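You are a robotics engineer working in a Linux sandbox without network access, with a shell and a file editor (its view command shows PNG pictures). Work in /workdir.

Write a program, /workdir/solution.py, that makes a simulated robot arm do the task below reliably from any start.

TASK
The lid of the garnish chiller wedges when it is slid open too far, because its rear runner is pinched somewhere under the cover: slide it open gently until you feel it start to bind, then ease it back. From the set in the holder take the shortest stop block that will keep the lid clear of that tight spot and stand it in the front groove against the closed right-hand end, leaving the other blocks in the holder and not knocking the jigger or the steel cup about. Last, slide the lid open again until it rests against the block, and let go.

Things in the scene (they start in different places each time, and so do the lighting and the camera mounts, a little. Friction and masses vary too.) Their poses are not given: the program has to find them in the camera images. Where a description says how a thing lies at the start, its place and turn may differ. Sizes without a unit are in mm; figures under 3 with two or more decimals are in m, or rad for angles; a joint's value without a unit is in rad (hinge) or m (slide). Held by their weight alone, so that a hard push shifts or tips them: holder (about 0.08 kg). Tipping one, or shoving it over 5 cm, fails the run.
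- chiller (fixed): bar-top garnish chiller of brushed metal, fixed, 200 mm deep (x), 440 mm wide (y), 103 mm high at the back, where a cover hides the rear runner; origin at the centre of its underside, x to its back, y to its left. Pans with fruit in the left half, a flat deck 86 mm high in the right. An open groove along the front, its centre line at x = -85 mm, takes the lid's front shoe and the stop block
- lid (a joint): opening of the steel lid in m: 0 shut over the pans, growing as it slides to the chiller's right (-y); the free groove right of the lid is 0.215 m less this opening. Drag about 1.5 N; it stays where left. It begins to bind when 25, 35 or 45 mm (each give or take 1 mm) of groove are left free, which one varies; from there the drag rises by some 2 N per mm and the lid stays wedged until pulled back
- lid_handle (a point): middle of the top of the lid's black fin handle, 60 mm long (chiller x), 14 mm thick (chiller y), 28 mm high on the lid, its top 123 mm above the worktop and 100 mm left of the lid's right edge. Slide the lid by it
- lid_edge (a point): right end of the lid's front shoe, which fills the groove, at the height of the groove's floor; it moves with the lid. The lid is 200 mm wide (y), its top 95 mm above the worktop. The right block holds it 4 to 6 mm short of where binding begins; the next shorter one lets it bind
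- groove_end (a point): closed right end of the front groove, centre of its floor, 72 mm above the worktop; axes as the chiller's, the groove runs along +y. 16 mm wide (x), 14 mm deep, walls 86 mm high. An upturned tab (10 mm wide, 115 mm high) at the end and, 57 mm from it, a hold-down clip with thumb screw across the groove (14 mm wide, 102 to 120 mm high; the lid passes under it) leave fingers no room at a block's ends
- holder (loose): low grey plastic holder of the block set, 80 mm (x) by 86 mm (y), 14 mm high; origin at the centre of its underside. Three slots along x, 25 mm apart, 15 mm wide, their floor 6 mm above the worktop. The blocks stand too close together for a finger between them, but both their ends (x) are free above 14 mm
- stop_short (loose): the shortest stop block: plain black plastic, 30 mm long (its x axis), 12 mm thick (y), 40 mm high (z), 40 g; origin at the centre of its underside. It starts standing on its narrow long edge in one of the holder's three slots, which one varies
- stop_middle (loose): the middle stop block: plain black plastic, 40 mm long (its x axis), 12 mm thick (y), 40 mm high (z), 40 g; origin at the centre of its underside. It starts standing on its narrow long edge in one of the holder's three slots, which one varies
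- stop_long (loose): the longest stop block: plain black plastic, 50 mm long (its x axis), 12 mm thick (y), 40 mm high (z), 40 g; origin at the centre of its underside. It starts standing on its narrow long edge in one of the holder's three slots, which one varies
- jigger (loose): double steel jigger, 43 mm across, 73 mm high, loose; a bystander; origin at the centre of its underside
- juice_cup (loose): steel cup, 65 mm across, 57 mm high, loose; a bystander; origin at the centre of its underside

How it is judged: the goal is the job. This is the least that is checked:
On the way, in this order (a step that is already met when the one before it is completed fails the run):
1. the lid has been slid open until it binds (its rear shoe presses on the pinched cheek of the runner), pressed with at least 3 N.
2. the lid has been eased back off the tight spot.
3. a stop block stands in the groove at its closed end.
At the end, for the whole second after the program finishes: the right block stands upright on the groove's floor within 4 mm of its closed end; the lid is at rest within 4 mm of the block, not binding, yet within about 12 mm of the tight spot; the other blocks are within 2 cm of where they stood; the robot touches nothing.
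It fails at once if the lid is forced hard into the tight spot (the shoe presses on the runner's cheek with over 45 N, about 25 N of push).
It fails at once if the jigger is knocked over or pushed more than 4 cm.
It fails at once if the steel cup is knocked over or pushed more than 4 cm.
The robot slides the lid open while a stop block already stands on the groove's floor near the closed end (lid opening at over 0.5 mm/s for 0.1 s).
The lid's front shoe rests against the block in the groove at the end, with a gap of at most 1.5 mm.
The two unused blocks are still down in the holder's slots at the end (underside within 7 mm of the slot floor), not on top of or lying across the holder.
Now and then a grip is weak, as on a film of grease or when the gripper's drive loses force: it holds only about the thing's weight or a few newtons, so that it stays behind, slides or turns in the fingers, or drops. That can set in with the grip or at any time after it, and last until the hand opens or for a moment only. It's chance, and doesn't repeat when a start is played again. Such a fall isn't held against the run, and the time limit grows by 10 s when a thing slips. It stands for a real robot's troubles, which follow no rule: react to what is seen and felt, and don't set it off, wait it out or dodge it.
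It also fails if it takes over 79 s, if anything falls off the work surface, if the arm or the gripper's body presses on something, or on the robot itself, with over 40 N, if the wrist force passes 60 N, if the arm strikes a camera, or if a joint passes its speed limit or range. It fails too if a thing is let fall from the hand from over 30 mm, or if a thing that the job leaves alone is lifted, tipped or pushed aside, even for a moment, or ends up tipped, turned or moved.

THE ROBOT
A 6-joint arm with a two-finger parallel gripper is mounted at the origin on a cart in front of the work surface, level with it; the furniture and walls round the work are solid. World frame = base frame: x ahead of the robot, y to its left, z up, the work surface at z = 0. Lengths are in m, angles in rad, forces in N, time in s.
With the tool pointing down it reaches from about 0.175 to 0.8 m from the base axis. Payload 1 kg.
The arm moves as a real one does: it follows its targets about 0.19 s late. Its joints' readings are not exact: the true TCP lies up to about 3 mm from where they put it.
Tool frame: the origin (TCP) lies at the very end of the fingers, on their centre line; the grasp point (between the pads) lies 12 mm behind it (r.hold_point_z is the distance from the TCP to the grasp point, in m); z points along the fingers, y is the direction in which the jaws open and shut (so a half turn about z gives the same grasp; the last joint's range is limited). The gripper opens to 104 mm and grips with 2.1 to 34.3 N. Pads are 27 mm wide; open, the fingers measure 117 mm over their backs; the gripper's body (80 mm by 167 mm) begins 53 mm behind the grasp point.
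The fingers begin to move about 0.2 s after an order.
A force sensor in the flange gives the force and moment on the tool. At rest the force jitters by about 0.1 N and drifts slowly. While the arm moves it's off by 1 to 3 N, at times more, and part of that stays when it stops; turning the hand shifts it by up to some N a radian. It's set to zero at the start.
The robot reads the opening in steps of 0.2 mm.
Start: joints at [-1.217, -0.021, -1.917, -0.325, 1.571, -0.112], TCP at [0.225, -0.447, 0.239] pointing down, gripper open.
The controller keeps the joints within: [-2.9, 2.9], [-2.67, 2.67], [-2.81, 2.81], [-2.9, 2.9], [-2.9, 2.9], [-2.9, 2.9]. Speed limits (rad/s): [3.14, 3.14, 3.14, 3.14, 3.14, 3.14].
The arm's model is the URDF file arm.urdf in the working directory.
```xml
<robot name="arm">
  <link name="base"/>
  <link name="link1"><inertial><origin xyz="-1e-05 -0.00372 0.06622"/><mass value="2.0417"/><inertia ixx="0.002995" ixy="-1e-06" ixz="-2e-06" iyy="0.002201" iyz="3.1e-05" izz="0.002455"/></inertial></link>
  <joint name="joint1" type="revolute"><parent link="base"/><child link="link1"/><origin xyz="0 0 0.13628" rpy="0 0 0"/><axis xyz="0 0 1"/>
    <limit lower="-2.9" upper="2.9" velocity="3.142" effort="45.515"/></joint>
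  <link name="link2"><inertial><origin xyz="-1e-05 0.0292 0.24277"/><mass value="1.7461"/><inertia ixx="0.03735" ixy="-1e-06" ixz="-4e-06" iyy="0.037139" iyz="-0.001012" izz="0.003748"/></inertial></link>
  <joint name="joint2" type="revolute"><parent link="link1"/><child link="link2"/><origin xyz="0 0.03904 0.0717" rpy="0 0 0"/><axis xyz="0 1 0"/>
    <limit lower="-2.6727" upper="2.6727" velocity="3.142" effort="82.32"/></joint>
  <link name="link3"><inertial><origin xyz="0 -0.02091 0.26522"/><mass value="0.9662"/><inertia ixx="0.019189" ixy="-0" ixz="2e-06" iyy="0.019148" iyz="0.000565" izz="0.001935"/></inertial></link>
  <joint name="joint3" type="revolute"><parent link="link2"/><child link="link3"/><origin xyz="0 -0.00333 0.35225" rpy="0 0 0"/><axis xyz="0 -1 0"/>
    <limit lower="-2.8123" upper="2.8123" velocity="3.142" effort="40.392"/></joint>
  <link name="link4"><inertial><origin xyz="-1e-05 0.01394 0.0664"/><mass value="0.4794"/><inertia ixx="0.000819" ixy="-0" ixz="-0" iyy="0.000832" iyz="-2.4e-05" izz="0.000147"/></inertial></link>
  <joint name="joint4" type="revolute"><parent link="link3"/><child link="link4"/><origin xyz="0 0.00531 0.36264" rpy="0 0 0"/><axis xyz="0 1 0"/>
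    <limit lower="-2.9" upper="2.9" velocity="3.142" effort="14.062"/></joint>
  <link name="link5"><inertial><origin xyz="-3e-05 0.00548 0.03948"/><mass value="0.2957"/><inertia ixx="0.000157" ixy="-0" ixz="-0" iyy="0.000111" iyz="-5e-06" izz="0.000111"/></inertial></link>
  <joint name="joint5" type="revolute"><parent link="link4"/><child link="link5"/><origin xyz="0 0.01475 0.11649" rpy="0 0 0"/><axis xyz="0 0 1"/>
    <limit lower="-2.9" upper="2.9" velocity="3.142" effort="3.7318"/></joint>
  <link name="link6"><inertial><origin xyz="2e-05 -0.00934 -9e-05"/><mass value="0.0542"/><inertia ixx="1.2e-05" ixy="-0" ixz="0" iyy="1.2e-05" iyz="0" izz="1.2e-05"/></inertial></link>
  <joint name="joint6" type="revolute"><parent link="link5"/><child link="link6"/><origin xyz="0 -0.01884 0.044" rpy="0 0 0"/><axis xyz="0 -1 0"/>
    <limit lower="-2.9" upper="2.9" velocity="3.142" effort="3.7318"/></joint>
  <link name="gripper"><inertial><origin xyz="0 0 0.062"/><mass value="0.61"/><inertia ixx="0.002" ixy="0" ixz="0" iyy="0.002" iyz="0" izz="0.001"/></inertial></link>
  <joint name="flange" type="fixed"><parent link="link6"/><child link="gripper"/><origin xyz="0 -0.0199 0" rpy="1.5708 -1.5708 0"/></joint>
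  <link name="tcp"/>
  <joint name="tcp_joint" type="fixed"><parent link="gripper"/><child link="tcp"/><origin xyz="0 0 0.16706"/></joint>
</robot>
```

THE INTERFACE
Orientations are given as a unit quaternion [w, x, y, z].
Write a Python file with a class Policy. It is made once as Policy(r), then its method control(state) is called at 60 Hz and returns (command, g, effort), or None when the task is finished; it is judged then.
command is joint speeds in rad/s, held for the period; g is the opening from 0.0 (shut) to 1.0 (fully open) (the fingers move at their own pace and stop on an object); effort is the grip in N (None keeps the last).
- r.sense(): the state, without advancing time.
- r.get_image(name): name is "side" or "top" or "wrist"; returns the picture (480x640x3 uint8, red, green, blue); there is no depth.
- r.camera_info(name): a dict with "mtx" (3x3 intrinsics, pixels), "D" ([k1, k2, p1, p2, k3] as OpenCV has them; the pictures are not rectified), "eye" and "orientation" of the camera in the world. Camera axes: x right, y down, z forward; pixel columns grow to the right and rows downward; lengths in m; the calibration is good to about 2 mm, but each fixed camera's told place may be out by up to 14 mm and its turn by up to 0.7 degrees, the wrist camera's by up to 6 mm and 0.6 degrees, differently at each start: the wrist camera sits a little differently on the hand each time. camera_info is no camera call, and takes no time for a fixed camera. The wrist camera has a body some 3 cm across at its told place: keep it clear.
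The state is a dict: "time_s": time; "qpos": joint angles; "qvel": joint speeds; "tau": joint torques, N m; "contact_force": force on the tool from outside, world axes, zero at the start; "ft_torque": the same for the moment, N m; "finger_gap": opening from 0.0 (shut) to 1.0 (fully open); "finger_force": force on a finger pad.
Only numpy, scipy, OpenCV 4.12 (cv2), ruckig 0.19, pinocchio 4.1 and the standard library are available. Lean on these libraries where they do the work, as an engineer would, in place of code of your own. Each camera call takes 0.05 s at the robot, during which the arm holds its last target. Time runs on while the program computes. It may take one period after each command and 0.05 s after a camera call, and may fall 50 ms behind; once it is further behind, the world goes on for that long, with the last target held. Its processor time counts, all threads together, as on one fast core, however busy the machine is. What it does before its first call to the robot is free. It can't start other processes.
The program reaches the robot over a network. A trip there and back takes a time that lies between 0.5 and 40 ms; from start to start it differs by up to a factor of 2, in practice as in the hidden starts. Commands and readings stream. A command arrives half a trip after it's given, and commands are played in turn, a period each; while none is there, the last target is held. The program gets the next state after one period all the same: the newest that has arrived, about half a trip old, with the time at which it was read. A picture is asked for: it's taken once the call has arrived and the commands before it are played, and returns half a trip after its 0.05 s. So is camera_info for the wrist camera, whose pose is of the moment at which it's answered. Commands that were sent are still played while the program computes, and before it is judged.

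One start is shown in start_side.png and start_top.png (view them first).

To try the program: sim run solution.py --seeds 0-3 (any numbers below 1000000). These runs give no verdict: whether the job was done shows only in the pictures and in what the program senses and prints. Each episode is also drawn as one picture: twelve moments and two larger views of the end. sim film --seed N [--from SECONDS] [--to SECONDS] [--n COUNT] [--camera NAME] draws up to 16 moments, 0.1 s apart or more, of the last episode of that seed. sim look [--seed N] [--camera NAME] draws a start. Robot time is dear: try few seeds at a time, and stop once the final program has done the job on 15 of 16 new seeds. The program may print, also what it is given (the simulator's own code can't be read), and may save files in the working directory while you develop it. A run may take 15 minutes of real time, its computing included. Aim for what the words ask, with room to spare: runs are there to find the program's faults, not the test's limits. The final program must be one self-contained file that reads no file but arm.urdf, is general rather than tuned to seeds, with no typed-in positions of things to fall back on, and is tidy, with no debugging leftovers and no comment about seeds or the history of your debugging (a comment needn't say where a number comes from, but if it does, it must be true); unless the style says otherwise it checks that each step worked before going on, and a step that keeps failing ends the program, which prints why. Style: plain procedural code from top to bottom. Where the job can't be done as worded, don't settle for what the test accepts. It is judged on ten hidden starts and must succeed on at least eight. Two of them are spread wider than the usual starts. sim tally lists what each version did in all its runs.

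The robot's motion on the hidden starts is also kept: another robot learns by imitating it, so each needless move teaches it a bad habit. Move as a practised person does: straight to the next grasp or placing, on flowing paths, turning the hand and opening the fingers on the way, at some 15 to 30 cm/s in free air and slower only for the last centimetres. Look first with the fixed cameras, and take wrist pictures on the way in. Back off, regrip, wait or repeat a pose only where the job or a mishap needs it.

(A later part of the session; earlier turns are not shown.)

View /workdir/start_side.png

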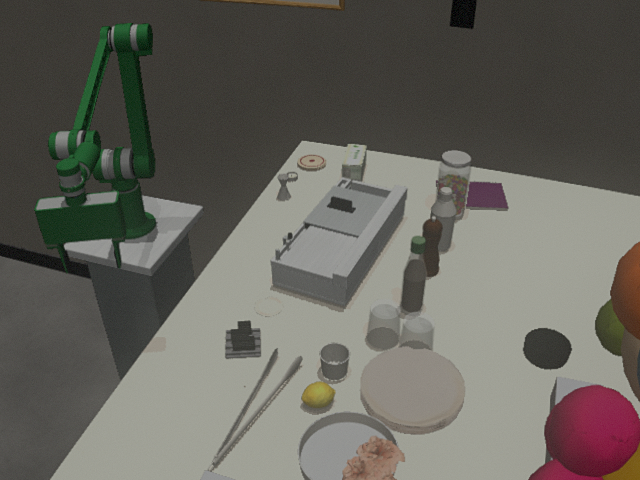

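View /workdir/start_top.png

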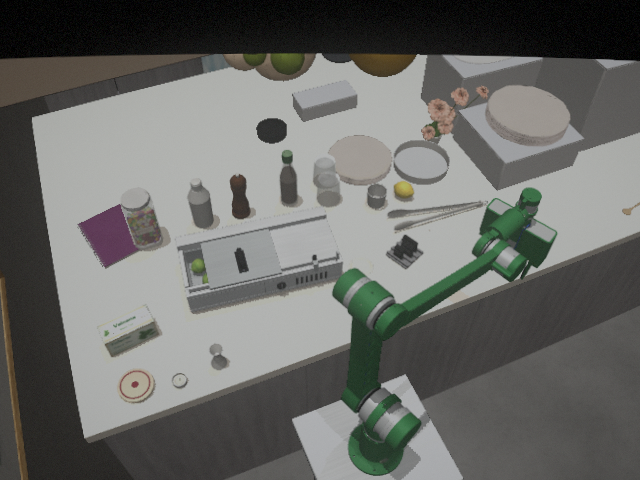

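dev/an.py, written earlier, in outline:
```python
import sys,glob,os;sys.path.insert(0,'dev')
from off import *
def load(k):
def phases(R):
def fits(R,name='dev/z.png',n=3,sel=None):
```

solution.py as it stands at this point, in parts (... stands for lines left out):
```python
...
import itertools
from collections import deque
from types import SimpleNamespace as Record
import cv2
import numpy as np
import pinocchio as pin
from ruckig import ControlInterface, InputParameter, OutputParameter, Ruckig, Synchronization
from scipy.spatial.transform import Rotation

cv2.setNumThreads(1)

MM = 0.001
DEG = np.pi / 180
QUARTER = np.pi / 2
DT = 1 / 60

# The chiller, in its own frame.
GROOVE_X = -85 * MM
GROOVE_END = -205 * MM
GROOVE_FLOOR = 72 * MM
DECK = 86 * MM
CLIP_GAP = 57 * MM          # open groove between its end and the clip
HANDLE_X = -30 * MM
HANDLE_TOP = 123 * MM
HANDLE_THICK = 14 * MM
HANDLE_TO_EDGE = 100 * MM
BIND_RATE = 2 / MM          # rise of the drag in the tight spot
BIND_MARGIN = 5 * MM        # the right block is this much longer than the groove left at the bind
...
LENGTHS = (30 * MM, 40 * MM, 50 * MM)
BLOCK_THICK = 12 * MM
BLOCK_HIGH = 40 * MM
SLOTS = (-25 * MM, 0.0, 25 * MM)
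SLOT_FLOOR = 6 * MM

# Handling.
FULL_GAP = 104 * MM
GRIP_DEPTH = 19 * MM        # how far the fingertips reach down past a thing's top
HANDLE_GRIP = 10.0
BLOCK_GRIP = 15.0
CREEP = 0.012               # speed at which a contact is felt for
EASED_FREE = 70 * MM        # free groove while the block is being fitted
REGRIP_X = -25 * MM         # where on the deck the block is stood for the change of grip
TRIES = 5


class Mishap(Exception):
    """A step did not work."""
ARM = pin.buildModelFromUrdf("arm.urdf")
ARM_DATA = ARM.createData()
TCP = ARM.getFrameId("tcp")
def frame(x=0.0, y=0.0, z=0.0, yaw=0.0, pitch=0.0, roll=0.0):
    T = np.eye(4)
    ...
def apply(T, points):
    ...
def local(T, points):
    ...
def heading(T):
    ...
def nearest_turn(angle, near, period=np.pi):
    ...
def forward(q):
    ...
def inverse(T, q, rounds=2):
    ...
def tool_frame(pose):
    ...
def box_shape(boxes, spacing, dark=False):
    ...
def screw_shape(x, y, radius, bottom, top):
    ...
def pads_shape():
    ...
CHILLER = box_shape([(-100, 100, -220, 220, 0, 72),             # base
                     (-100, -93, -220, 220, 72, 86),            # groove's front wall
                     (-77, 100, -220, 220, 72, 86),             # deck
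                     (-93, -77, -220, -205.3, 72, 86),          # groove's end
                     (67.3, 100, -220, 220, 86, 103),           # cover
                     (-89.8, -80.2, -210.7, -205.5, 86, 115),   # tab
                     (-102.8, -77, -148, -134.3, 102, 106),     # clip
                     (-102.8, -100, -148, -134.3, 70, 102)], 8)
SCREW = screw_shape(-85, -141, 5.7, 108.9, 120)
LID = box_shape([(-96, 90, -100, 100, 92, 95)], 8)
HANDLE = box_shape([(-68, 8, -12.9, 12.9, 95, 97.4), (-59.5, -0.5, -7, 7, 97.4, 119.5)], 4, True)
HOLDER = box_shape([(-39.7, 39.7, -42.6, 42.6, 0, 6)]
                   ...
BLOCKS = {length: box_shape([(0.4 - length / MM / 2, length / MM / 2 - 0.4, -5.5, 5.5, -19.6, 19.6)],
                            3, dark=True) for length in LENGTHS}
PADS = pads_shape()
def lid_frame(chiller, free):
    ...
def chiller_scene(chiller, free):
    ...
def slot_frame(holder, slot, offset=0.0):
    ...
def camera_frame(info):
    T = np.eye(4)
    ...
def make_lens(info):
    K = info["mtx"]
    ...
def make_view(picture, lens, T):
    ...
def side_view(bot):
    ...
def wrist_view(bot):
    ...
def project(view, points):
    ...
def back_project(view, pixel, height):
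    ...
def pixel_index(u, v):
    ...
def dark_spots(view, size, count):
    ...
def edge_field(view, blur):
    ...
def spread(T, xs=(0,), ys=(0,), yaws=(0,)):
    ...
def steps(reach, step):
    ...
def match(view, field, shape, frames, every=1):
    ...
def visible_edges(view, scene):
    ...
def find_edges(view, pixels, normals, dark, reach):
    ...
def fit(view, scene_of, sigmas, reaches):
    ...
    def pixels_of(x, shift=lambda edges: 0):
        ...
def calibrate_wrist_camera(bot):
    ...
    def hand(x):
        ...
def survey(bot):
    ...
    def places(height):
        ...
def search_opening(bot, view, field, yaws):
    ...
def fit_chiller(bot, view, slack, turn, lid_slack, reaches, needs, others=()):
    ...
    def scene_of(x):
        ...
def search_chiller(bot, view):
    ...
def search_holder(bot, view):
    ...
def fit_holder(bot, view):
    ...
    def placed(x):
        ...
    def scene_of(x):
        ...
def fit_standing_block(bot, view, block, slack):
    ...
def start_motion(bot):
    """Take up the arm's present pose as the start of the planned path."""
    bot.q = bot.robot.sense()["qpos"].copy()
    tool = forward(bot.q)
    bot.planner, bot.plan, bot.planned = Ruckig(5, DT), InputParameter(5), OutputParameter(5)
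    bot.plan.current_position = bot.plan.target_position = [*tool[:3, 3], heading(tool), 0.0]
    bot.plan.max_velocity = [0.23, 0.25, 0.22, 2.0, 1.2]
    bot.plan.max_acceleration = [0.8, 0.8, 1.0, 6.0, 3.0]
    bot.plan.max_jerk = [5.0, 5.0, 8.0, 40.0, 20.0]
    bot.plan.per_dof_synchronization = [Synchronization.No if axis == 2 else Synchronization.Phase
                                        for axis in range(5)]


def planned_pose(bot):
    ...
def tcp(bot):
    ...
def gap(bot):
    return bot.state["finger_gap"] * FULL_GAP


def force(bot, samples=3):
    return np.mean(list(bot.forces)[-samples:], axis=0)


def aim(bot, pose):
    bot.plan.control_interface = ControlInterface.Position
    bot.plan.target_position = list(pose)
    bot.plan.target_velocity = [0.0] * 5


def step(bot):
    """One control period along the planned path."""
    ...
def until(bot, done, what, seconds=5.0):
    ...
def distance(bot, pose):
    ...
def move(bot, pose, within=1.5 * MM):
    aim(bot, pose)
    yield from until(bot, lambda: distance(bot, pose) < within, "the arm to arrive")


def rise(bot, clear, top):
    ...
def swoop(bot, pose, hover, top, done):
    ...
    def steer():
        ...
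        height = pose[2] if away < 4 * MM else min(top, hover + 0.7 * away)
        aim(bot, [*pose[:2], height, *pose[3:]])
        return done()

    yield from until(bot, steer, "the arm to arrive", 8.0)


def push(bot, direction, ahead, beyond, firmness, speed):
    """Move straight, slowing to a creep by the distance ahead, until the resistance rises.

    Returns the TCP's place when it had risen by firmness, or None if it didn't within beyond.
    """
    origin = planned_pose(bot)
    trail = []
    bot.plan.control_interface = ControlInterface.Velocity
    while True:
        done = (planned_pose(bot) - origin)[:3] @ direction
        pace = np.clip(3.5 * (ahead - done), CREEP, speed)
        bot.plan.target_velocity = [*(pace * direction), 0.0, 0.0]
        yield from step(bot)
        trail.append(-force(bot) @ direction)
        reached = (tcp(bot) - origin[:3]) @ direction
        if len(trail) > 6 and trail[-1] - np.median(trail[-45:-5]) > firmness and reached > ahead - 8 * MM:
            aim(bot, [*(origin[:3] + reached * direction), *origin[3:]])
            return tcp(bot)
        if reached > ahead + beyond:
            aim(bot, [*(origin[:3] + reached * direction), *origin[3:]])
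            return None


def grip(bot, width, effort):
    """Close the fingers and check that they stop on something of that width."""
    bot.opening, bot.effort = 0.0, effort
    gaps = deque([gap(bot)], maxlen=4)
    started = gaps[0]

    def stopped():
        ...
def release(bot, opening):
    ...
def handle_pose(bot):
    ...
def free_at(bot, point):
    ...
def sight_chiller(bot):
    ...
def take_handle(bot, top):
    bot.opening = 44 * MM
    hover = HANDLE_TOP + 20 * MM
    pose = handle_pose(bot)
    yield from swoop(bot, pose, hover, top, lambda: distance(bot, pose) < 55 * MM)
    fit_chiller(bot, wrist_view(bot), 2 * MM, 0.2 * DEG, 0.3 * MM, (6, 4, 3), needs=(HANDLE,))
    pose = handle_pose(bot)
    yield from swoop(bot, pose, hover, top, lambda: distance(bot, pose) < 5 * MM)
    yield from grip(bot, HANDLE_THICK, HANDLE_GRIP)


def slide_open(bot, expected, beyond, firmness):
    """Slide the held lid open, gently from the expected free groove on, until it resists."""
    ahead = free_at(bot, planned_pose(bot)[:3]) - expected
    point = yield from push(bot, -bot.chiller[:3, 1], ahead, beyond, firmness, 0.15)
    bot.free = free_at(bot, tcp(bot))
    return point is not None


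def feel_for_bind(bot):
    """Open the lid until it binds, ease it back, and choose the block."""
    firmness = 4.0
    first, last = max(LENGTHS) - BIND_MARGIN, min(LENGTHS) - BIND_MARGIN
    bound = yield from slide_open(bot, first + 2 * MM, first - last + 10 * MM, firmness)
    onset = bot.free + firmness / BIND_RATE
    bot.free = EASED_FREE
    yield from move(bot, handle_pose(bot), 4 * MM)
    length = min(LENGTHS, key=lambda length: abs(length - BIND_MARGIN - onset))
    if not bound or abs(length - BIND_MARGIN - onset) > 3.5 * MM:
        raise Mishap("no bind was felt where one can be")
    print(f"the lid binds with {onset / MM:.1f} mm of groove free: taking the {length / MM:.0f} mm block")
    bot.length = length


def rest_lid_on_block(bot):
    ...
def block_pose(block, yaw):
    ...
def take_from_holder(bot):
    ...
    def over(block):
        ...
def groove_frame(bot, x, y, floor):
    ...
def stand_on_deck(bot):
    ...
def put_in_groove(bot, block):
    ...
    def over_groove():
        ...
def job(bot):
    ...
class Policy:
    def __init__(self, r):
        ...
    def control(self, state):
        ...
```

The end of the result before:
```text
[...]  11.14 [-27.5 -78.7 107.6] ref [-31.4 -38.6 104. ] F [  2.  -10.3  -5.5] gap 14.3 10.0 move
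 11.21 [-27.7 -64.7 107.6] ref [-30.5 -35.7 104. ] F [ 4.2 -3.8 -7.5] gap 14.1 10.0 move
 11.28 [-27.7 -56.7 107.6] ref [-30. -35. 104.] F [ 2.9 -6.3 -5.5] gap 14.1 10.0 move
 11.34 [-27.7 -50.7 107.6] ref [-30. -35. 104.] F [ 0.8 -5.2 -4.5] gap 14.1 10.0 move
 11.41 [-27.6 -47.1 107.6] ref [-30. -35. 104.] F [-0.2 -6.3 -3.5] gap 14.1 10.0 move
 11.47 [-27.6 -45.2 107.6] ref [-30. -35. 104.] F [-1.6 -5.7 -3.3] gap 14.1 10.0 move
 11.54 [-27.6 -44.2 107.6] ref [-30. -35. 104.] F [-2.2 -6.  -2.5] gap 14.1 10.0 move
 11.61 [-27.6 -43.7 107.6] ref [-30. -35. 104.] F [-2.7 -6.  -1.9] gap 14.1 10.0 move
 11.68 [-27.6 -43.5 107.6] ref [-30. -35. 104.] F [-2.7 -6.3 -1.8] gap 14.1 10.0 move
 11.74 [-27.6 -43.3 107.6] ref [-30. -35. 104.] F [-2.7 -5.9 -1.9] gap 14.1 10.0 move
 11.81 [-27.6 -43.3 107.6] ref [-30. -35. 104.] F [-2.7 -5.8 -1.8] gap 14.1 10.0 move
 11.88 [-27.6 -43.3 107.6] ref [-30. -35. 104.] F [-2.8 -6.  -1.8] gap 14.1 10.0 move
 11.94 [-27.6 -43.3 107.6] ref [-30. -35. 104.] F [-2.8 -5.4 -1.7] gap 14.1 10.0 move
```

```bash
cd /workdir; python3 dev/an.py -1 11.9 17 15; python3 - <<'E'
import sys;sys.path.insert(0,'dev')
from an import *
R=load('-1');L=R['log']
print([ (p[2]['time_s'],(p[3]['qpos']*1000).round(1)) for p in R['pics'][:2]])
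off=np.array([-1.2167,-0.0206,-1.9165,-0.3252,1.5708,-0.1119])-L[0]['q']
for l in L[:14:2]:print(l['st']['time_s'],l['st']['qpos']*1000)
for l in L[150::12]:
    st=l['st'];J=S.pin.computeFrameJacobian(S.ARM,S.ARM_DATA,st['qpos'],S.TCP,S.pin.LOCAL_WORLD_ALIGNED)
    g=S.pin.computeGeneralizedGravity(S.ARM,S.ARM_DATA,st['qpos'])
    print('%.2f'%st['time_s'],((l['q']+off-st['qpos'])*1000).round(1),(st['tau']-g).round(2),(J[:3].T@(st['contact_force']-[-8.6,-2.4,0])).round(1)[:3])
E
```

```text
 11.97 [-27.6 -43.2 107.6] ref [-30. -35. 104.] F [-2.6 -6.2 -1.9] gap 14.1 10.0 move
 12.22 [-27.6 -43.2 107.6] ref [-30. -35. 104.] F [-3.1 -5.5 -1.8] gap 14.1 10.0 move
 12.47 [-27.6 -43.2 107.6] ref [-30. -35. 104.] F [-2.9 -5.7 -1.4] gap 14.1 10.0 move
 12.72 [-27.6 -43.2 107.6] ref [-30. -35. 104.] F [-2.9 -5.5 -1.7] gap 14.1 10.0 move
 12.97 [-27.7 -43.2 107.6] ref [-30. -35. 104.] F [-2.8 -5.6 -1.9] gap 14.1 10.0 move
 13.22 [-27.6 -43.2 107.6] ref [-30. -35. 104.] F [-2.9 -6.1 -1.7] gap 14.1 10.0 move
 13.47 [-27.6 -43.2 107.6] ref [-30. -35. 104.] F [-2.8 -6.  -1.9] gap 14.1 10.0 move
 13.72 [-27.6 -43.3 107.6] ref [-30. -35. 104.] F [-3.1 -6.1 -1.7] gap 14.1 10.0 move
 13.97 [-27.6 -43.2 107.6] ref [-30. -35. 104.] F [-2.9 -5.9 -1.6] gap 14.1 10.0 move
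 14.22 [-27.6 -43.2 107.6] ref [-30. -35. 104.] F [-2.7 -5.5 -1.8] gap 14.1 10.0 move
 14.47 [-27.6 -43.2 107.6] ref [-30. -35. 104.] F [-2.7 -5.8 -1.7] gap 14.1 10.0 move
 14.72 [-27.6 -43.3 107.6] ref [-30. -35. 104.] F [-2.8 -5.9 -1.8] gap 14.1 10.0 move
 14.97 [-27.6 -43.2 107.6] ref [-30. -35. 104.] F [-2.7 -5.8 -1.8] gap 14.1 10.0 move
 15.22 [-27.6 -43.2 107.6] ref [-30. -35. 104.] F [-2.9 -5.7 -1.4] gap 14.1 10.0 move
 15.47 [-27.6 -43.2 107.6] ref [-30. -35. 104.] F [-2.7 -5.9 -2. ] gap 14.1 10.0 move
[(0.0083, array([-1216.8,   -19.2, -1920.3,  -320.1,  1572.4,  -111.9])), (0.1167, array([-1216.8,   -19.2, -1920.3,  -320.3,  1572.4,  -111.8]))]
0.0 [-1216.82   -19.17 -1920.3   -320.08  1572.38  -111.87]
0.3833 [-1216.8    -19.17 -1920.3   -320.1   1572.38  -111.85]
0.4167 [-1216.82   -19.18 -1920.31  -320.73  1572.38  -111.87]
0.45 [-1216.82   -19.28 -1920.63  -323.3   1572.19  -111.85]
0.4833 [-1216.83   -19.87 -1921.26  -325.97  1571.72  -111.86]
0.5167 [-1216.87   -20.86 -1921.89  -327.93  1571.31  -111.77]
0.55 [-1216.92   -22.29 -1922.42  -329.    1570.95  -111.51]
2.91 [ -4.9  62.7 -15.1 -67.   -1.2 -16.4] [ 0.41  1.86 -0.96 -0.28 -0.06 -0.06] [-0.3 -0.   0.3]
3.11 [ -5.6  43.4 -10.4 -43.9  -0.8  -8.7] [-0.35  1.92 -0.96 -0.27 -0.05 -0.07] [ 0.7 -0.2  0.4]
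3.38 [ -3.5  40.   -9.3 -37.5   0.8  -5.5] [-0.59  2.58 -1.3  -0.19 -0.06 -0.05] [-0.4 -0.1 -0.1]
3.58 [-0.9 13.4  5.6  0.8  1.3 -3.2] [-0.58  1.56 -0.69 -0.34 -0.06 -0.06] [-0.1  0.1 -0.1]
3.77 [ 1.9  5.7  8.2 12.8  1.4 -1.2] [-0.18  2.18 -1.04 -0.26 -0.06 -0.05] [ 0.1 -0.1  0.1]
3.98 [ 2.6  4.6  8.6 14.5  3.4 -0.9] [ 0.66  2.24 -1.06 -0.25  0.06 -0.07] [ 0.  -0.1  0.1]
4.17 [ 0.6  4.4  8.8 14.7  2.  -0.8] [ 0.58  2.27 -1.07 -0.25  0.06 -0.07] [ 0.  -0.1  0. ]
4.38 [-0.6  4.3  8.8 14.7  1.8 -0.8] [ 0.58  2.27 -1.07 -0.23  0.06 -0.05] [ 0. -0.  0.]
4.58 [-0.9  4.3  8.9 14.7  1.7 -0.8] [ 0.6   2.27 -1.08 -0.24  0.07 -0.06] [-0.   0.1 -0.1]
4.78 [-0.8  4.3  8.8 14.6  2.8 -1. ] [ 0.59  2.29 -1.05 -0.22  0.07 -0.06] [-0.3 -0.4 -0.1]
4.97 [-20.   -1.4   0.1  12.    2.  -19.5] [-0.63  0.57 -1.58 -0.15  0.06 -0.12] [-0.1 -1.2  0.3]
5.17 [-48.8  -7.8  -9.2  10.   -3.6 -43.9] [-2.28 -0.64 -2.38  0.32 -0.45 -0.25] [ 0.7 -1.1  0.9]
5.38 [-46.2  -4.3  -4.4  10.   -1.1 -44.1] [-1.91 -0.28 -2.1   0.16 -0.52 -0.16] [ 1.9 -1.8  1. ]
5.58 [-24.8   0.2   2.6  12.4   0.5 -24.2] [-1.3  -0.44 -2.05  0.14 -0.52 -0.05] [ 1.3 -1.7  1. ]
5.78 [-10.5   2.3   6.2  14.4   1.  -10. ] [-1.28 -1.17 -2.32  0.35 -0.53 -0.07] [ 0.9 -1.3  1.6]
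5.97 [-5.5  3.   7.4 15.2  1.1 -5.1] [-1.35 -1.82 -2.58  0.56 -0.55 -0.05] [ 0.9 -0.6  1.9]
6.17 [-4.7  3.1  7.7 15.4  1.2 -4.4] [-1.39 -2.19 -2.73  0.69 -0.57 -0.06] [ 1.1 -0.2  1.9]
6.38 [-4.6  3.2  7.7 15.5  1.2 -4.3] [-1.41 -2.21 -2.75  0.68 -0.58 -0.07] [1.2 0.2 1.8]
6.58 [-4.6  3.2  7.7 15.5  1.1 -4.4] [-1.42 -2.22 -2.75  0.69 -0.57 -0.06] [1.  0.1 1.7]
6.78 [-4.7  3.2  7.8 15.5  1.1 -4.4] [-1.42 -2.23 -2.76  0.7  -0.57 -0.06] [ 1.  -0.   1.8]
6.97 [-4.7  3.2  7.8 15.5  1.1 -4.4] [-1.44 -2.26 -2.76  0.7  -0.57 -0.05] [ 1.2 -0.1  1.9]
7.17 [-4.7  3.2  7.8 15.6  1.  -4.4] [-1.45 -2.26 -2.77  0.7  -0.57 -0.05] [1.4 0.  1.6]
7.38 [-4.7  3.2  7.8 15.6  1.  -4.4] [-1.48 -2.28 -2.77  0.7  -0.57 -0.06] [1.2 0.  2. ]
7.58 [-4.7  3.3  7.9 15.6  1.  -4.5] [-1.48 -2.27 -2.77  0.71 -0.57 -0.06] [1.3 0.1 1.9]
7.78 [-4.8  3.3  7.9 15.7  1.  -4.5] [-1.5  -2.29 -2.77  0.72 -0.57 -0.06] [1.4 0.1 1.9]
7.97 [-4.8  3.3  7.9 15.7  0.9 -4.5] [-1.5  -2.29 -2.78  0.72 -0.57 -0.05] [1.1 0.1 1.7]
8.18 [-5.   3.3  8.  15.7  0.3 -4.8] [-1.98 -2.28 -2.77  0.71 -0.57 -0.06] [ 1.9 -0.1  1.9]
8.38 [-6.8  3.3  8.  15.7 -2.1 -6.6] [-3.25 -2.28 -2.77  0.71 -0.75 -0.06] [2.7 0.2 1.8]
8.57 [-8.6  3.4  8.1 15.7 -4.8 -7.5] [-4.35 -2.25 -2.75  0.72 -0.96 -0.16] [3.8 0.  1.8]
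8.78 [-10.4   3.4   8.2  15.6  -8.3  -8. ] [-5.38 -2.21 -2.73  0.68 -1.24 -0.2 ] [ 4.9 -0.1  2.1]
8.97 [-12.1   3.5   8.3  15.6 -12.   -8.3] [-6.42 -2.24 -2.69  0.66 -1.52 -0.22] [ 5.5 -0.2  1.9]
9.18 [-13.8   3.5   8.4  15.5 -15.7  -8.4] [-7.47 -2.17 -2.64  0.65 -1.81 -0.24] [ 6.7 -0.2  1.8]
9.38 [-15.5   3.6   8.5  15.4 -19.5  -8.5] [-8.51 -2.13 -2.58  0.64 -2.1  -0.25] [ 7.9 -0.3  1.8]
9.57 [-17.3   3.6   8.6  15.3 -23.3  -8.5] [-9.57 -2.1  -2.52  0.63 -2.39 -0.25] [ 8.8 -0.2  1.6]
9.78 [-19.    3.7   8.8  15.2 -27.   -8.6] [-10.63  -2.03  -2.45   0.63  -2.69  -0.25] [ 9.6 -0.4  1.6]
9.97 [-20.8   3.8   9.   15.2 -30.8  -8.5] [-11.68  -1.98  -2.36   0.63  -2.98  -0.25] [10.7 -0.5  1.4]
10.18 [-22.5   3.9   9.2  15.1 -34.5  -8.5] [-12.74  -1.89  -2.26   0.65  -3.27  -0.24] [11.8 -0.6  1.5]
10.38 [-24.2   4.    9.5  15.  -38.   -8.5] [-13.77  -1.81  -2.16   0.65  -3.55  -0.24] [12.6 -0.7  1.5]
10.57 [-23.8   4.9  11.   15.6 -38.1  -7.7] [-13.72  -1.7   -2.05   0.67  -3.54  -0.26] [12.6  0.   1.2]
10.78 [  2.4   7.9  15.5  16.7 -38.1  17.5] [-10.32   1.58  -0.04   0.83  -3.58  -0.13] [12.5  0.4  1.2]
10.97 [43.9  4.6  9.4 15.  -4.6 48.6] [-0.81  0.6  -0.77  0.82 -0.88 -0.14] [1.4 1.6 1.9]
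11.18 [50.4  8.7 16.2 19.5 12.5 44.2] [ 0.72  0.24 -1.28  1.15  0.06  0.24] [-0.7  2.7  1.4]
11.38 [17.5  8.3 15.3 18.7 12.2 13.5] [ 1.27  1.05 -0.8   1.21  0.11  0.16] [-1.8  1.4  1.7]
11.57 [ 9.7  7.1 12.9 16.5 12.4  5.5] [ 1.7   1.65 -0.44  1.01  0.11  0.16] [-1.4  0.6  1.4]
11.78 [ 8.8  6.9 12.5 16.1 12.5  4.3] [ 1.77  1.72 -0.37  0.98  0.11  0.16] [-1.4  0.4  1.5]
11.97 [ 8.6  6.9 12.5 16.1 12.5  4.1] [ 1.78  1.74 -0.37  0.96  0.11  0.17] [-1.7  0.6  1.4]
12.18 [ 8.7  6.9 12.5 16.1 12.5  4.1] [ 1.77  1.74 -0.36  0.96  0.11  0.16] [-1.6  0.5  1.4]
12.38 [ 8.6  6.9 12.5 16.1 12.5  4.1] [ 1.77  1.74 -0.36  0.97  0.11  0.17] [-1.3  0.8  1.1]
12.57 [ 8.6  6.9 12.5 16.1 12.5  4.1] [ 1.79  1.75 -0.37  0.96  0.1   0.18] [-1.5  0.4  1.5]
12.78 [ 8.7  6.9 12.5 16.1 12.5  4.1] [ 1.77  1.75 -0.36  0.95  0.1   0.18] [-1.5  0.6  1.2]
12.97 [ 8.6  6.8 12.5 16.1 12.5  4.1] [ 1.78  1.74 -0.37  0.96  0.1   0.17] [-1.3  0.7  1.3]
13.18 [ 8.7  6.9 12.5 16.1 12.5  4.1] [ 1.79  1.74 -0.36  0.95  0.11  0.17] [-1.4  0.7  1.3]
13.38 [ 8.7  6.9 12.5 16.1 12.5  4.1] [ 1.78  1.74 -0.37  0.97  0.11  0.17] [-1.4  0.6  1.4]
13.57 [ 8.6  6.9 12.5 16.1 12.5  4.1] [ 1.78  1.73 -0.37  0.95  0.11  0.17] [-1.5  0.7  1.3]
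13.78 [ 8.6  6.9 12.5 16.1 12.5  4.1] [ 1.79  1.75 -0.37  0.96  0.11  0.18] [-1.4  0.6  1.3]
13.97 [ 8.6  6.9 12.5 16.1 12.5  4.1] [ 1.79  1.75 -0.36  0.96  0.11  0.16] [-1.4  0.5  1.4]
14.18 [ 8.7  6.9 12.5 16.1 12.5  4.1] [ 1.78  1.74 -0.37  0.96  0.11  0.17] [-1.3  0.6  1.3]
14.38 [ 8.6  6.9 12.5 16.1 12.5  4.1] [ 1.79  1.75 -0.36  0.97  0.11  0.17] [-1.4  0.4  1.4]
14.57 [ 8.6  6.9 12.5 16.1 12.5  4.1] [ 1.79  1.74 -0.37  0.96  0.11  0.17] [-1.4  0.4  1.5]
14.78 [ 8.6  6.9 12.5 16.1 12.5  4.1] [ 1.78  1.74 -0.36  0.96  0.11  0.17] [-1.4  0.6  1.4]
14.97 [ 8.6  6.9 12.5 16.1 12.5  4.1] [ 1.79  1.75 -0.36  0.95  0.1   0.16] [-1.4  0.6  1.4]
15.18 [ 8.6  6.9 12.5 16.1 12.5  4.1] [ 1.78  1.75 -0.36  0.96  0.11  0.17] [-1.4  0.4  1.5]
15.38 [ 8.6  6.9 12.5 16.1 12.5  4.1] [ 1.79  1.75 -0.37  0.96  0.11  0.17] [-1.4  0.6  1.3]
```

```bash
cd /workdir; python3 - <<'E'
s=open('solution.py').read()
s=s.replace('''    """Take up the arm's present pose as the start of the planned path."""
    bot.q = bot.robot.sense()["qpos"].copy()
''','''    """Start the planned path at the controller's target, off which the resting arm sags a little."""
    reading = bot.robot.sense()["qpos"]
    bot.q = np.where(np.abs(reading - START_JOINTS) < 0.01, START_JOINTS, reading)
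''')
s=s.replace("DT = 1 / 60\n","DT = 1 / 60\nSTART_JOINTS = np.array([-1.217, -0.021, -1.917, -0.325, 1.571, -0.112])\n")
a=s.index("def push(");b=s.index("def grip(")
s=s[:a]+'''def push(bot, direction, ahead, beyond, firmness, speed):
    """Move straight, slowing to a creep by the distance ahead, until the resistance rises.

    The force sensor drifts, so the rise is taken against what it read a few mm earlier.
    Returns whether the resistance rose by firmness before the further distance beyond.
    """
    origin = planned_pose(bot)
    trail = [(-np.inf, -force(bot, 6) @ direction)]
    bot.plan.control_interface = ControlInterface.Velocity
    while True:
        sent = (planned_pose(bot) - origin)[:3] @ direction
        pace = np.clip(4 * (ahead - sent) + CREEP / 2, CREEP, speed)
        bot.plan.target_velocity = [*(pace * direction), 0.0, 0.0]
        yield from step(bot)
        reached, resistance = (tcp(bot) - origin[:3]) @ direction, -force(bot) @ direction
        trail.append((reached, resistance))
        rise = resistance - np.median([then for place, then in trail if place < reached - 3.5 * MM][-15:])
        felt = rise > (firmness if reached > ahead - 8 * MM else firmness + 6)
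        if felt or reached > ahead + beyond or sent > ahead + beyond + 20 * MM:
            aim(bot, [*(origin[:3] + reached * direction), *origin[3:]])
            return felt


'''+s[b:]
s=s.replace("CREEP = 0.012 ","CREEP = 0.020 ")
s=s.replace('''    point = yield from push(bot, -bot.chiller[:3, 1], ahead, beyond, firmness, 0.15)
    bot.free = free_at(bot, tcp(bot))
    return point is not None''','''    felt = yield from push(bot, -bot.chiller[:3, 1], ahead, beyond, firmness, 0.15)
    bot.free = free_at(bot, tcp(bot))
    return felt''')
import re
s=re.sub(r"if \((yield from push\(.*\))\) is None:",r"if not (\1):",s)
s=s.replace('''    bot.free = EASED_FREE
    yield from move(bot, handle_pose(bot), 4 * MM)
''','''    bot.free = EASED_FREE
    yield from move(bot, handle_pose(bot), 3 * MM)
    bot.free = free_at(bot, tcp(bot))
''')
s=s.replace("EASED_FREE = 70","EASED_FREE = 76")
s=s.replace('''    aim(bot, pose)
    yield from until(bot, lambda: distance(bot, pose) < within, "the arm to arrive")
''','''    """Move straight to pose; under load the compliant arm may come to rest a little short."""
    def arrived():
        resting = np.abs(bot.state["qvel"]).max() < 0.01 and np.allclose(planned_pose(bot), pose)
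        return distance(bot, pose) < (12 * MM if resting else within)

    aim(bot, pose)
    yield from until(bot, arrived, "the arm to arrive")
''')
s=s.replace("lambda: distance(bot, pose) < 5 * MM)\n    yield from grip(bot, HANDLE","lambda: distance(bot, pose) < 10 * MM)\n    yield from grip(bot, HANDLE")
open('solution.py','w').write(s)
E
sim run dev/rec.py --seeds 0; python3 dev/an.py -1
```

View /workdir/dev/z.png

```text
seed 0: ran (25.14 s, 0.33 s of it while the program computed)
  peaks (forces smoothed over 0.04 s; joint_speed as a share of its limit): {'wrist_N': 15.26, 'joint_speed': 0.63}
  printed:
    the lid binds with 25.1 mm of groove free: taking the 30 mm block
    the lid rests on the block with 29.7 mm of groove free
    done
    rec r_981803
seed 0 drawn, picture: /workdir/pics/film_6_0.png
1 run
  0.00 sight_chiller/swoop [ 224.1 -444.5  235.1] [0. 0. 0.] gap 104.0
  2.21 take_handle/swoop [540.5 -80.3 239.9] [-9.7 -1.8  0.3] gap 60.0
  3.54 take_handle/grip [631.   12.8 112.6] [-8.2 -2.5 -1. ] gap 44.0
  3.96 feel_for_bind/slide_open/push [631.9  10.4 103.5] [-8.4 -3.5  0.6] gap 14.1
  6.59 feel_for_bind/move [ 610.3 -101.3  103.4] [-1.3  3.3  2. ] gap 14.1
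  7.64 release [618.6 -57.8 103.4] [-0.5 -5.6 -0.5] gap 14.1
  7.89 take_from_holder/rise [616.9 -56.1 101.5] [-8.  -2.  -0.3] gap 18.9
  8.19 take_from_holder/swoop [617.2 -49.7 104.3] [-8.7 -1.9 -0.4] gap 44.0
 10.82 take_from_holder/grip [ 408.4 -290.7   29.6] [ 5.9 -4.3  0.3] gap 54.1
 11.20 stand_on_deck/rise [ 408.4 -290.6   27.1] [ 5.9 -3.7  0.7] gap 29.9
 11.88 stand_on_deck/swoop [ 407.6 -289.9   96.2] [ 5.6 -5.  -1.7] gap 29.9
 13.30 stand_on_deck/push [ 591.5 -195.8  136.2] [-7.7 -2.3 -1.1] gap 29.9
 14.02 stand_on_deck/release [ 597.5 -194.4  107.1] [-10.6  -1.7   4.9] gap 29.9
 14.27 put_in_groove/move [ 598.  -194.7  105.6] [-9.1 -3.1  0. ] gap 34.7
 15.99 put_in_groove/grip [ 597.2 -195.7  106.2] [ 5.2 -3.   0.2] gap 74.1
 16.51 put_in_groove/rise [ 599.3 -194.   106. ] [ 4.8 -3.   0.3] gap 12.0
 16.66 put_in_groove/move [ 599.3 -194.   106. ] [ 5.2 -3.2  0.2] gap 12.0
 17.64 put_in_groove/push [ 539.1 -183.7  113.9] [ 6.2 -3.  -0.9] gap 12.0
 18.56 put_in_groove [ 538.3 -183.2   91.9] [ 3.5 -2.7  2.3] gap 12.0
 18.88 put_in_groove/push [ 539.7 -183.6   91.9] [ 2.6 -2.2  7.3] gap 12.0
 19.31 put_in_groove/release [ 537.3 -187.2   91.9] [ 5.3 -1.7  1.8] gap 12.0
 19.56 rise [ 534.9 -195.9   91.8] [ 5.8 -3.4  0.2] gap 16.6
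 19.89 take_handle/swoop [ 535.4 -188.6   98.5] [ 4.7 -3.7 -1.2] gap 44.0
 21.62 take_handle/grip [618.6 -56.6 112.8] [-8.6 -1.9 -0. ] gap 44.0
 22.03 rest_lid_on_block/slide_open/push [618.4 -57.2 104.4] [-10.1  -1.7   2.6] gap 13.9
 22.78 release [611.3 -94.4 104.2] [-14.6   5.3   8.1] gap 14.1
 23.03 move [611.  -96.7 104.1] [-8.8  1.7  1.8] gap 18.9
slow ticks [(0.0, 474), (2.2, 119), (3.1, 34), (9.4, 141), (10.2, 82), (15.6, 33), (21.2, 26)]
0 calibrate_wrist_camera t 0.01 x [ 0.76  0.06 -1.63 -5.72 -5.75 -1.56] sup [0.99] 7
1 fit_chiller t 0.06 x [-1.49  0.98  1.23 -2.13 -4.66] sup [0.58 1.   0.98 1.  ] 20
2 fit_chiller t 2.21 x [-0.91 -0.42 -1.68 -8.46  1.28] sup [0.69 1.   0.94 1.  ] 14
3 fit_chiller t 3.11 x [-0.17  0.22 -0.64  1.3   0.01] sup [0.85 0.   1.   0.94] 13
4 fit_holder t 9.41 x [  1.48   0.09  -0.06 -18.63  -1.4   -2.07  -1.53  -0.09   0.04  -0.04] sup [0.83 1.   1.   0.97] 12
5 fit_holder t 10.16 x [-0.69 -0.23 -0.13  3.01  0.15  0.6   1.05  0.04 -0.08 -0.01] sup [0.86 1.   0.95 0.97] 20
6 fit_standing_block t 15.62 x [ 1.44 -2.62 -0.04 10.82] sup [0.62 0.2  0.   0.04 0.  ] 12
7 fit_chiller t 15.62 x [-0.    0.68  0.76  2.6   0.29] sup [0.53 0.   0.96 0.   0.64] 8
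8 fit_chiller t 21.16 x [-0.03 -0.31  0.05 -2.34 -0.05] sup [0.79 0.86 0.98 0.94] 12
```

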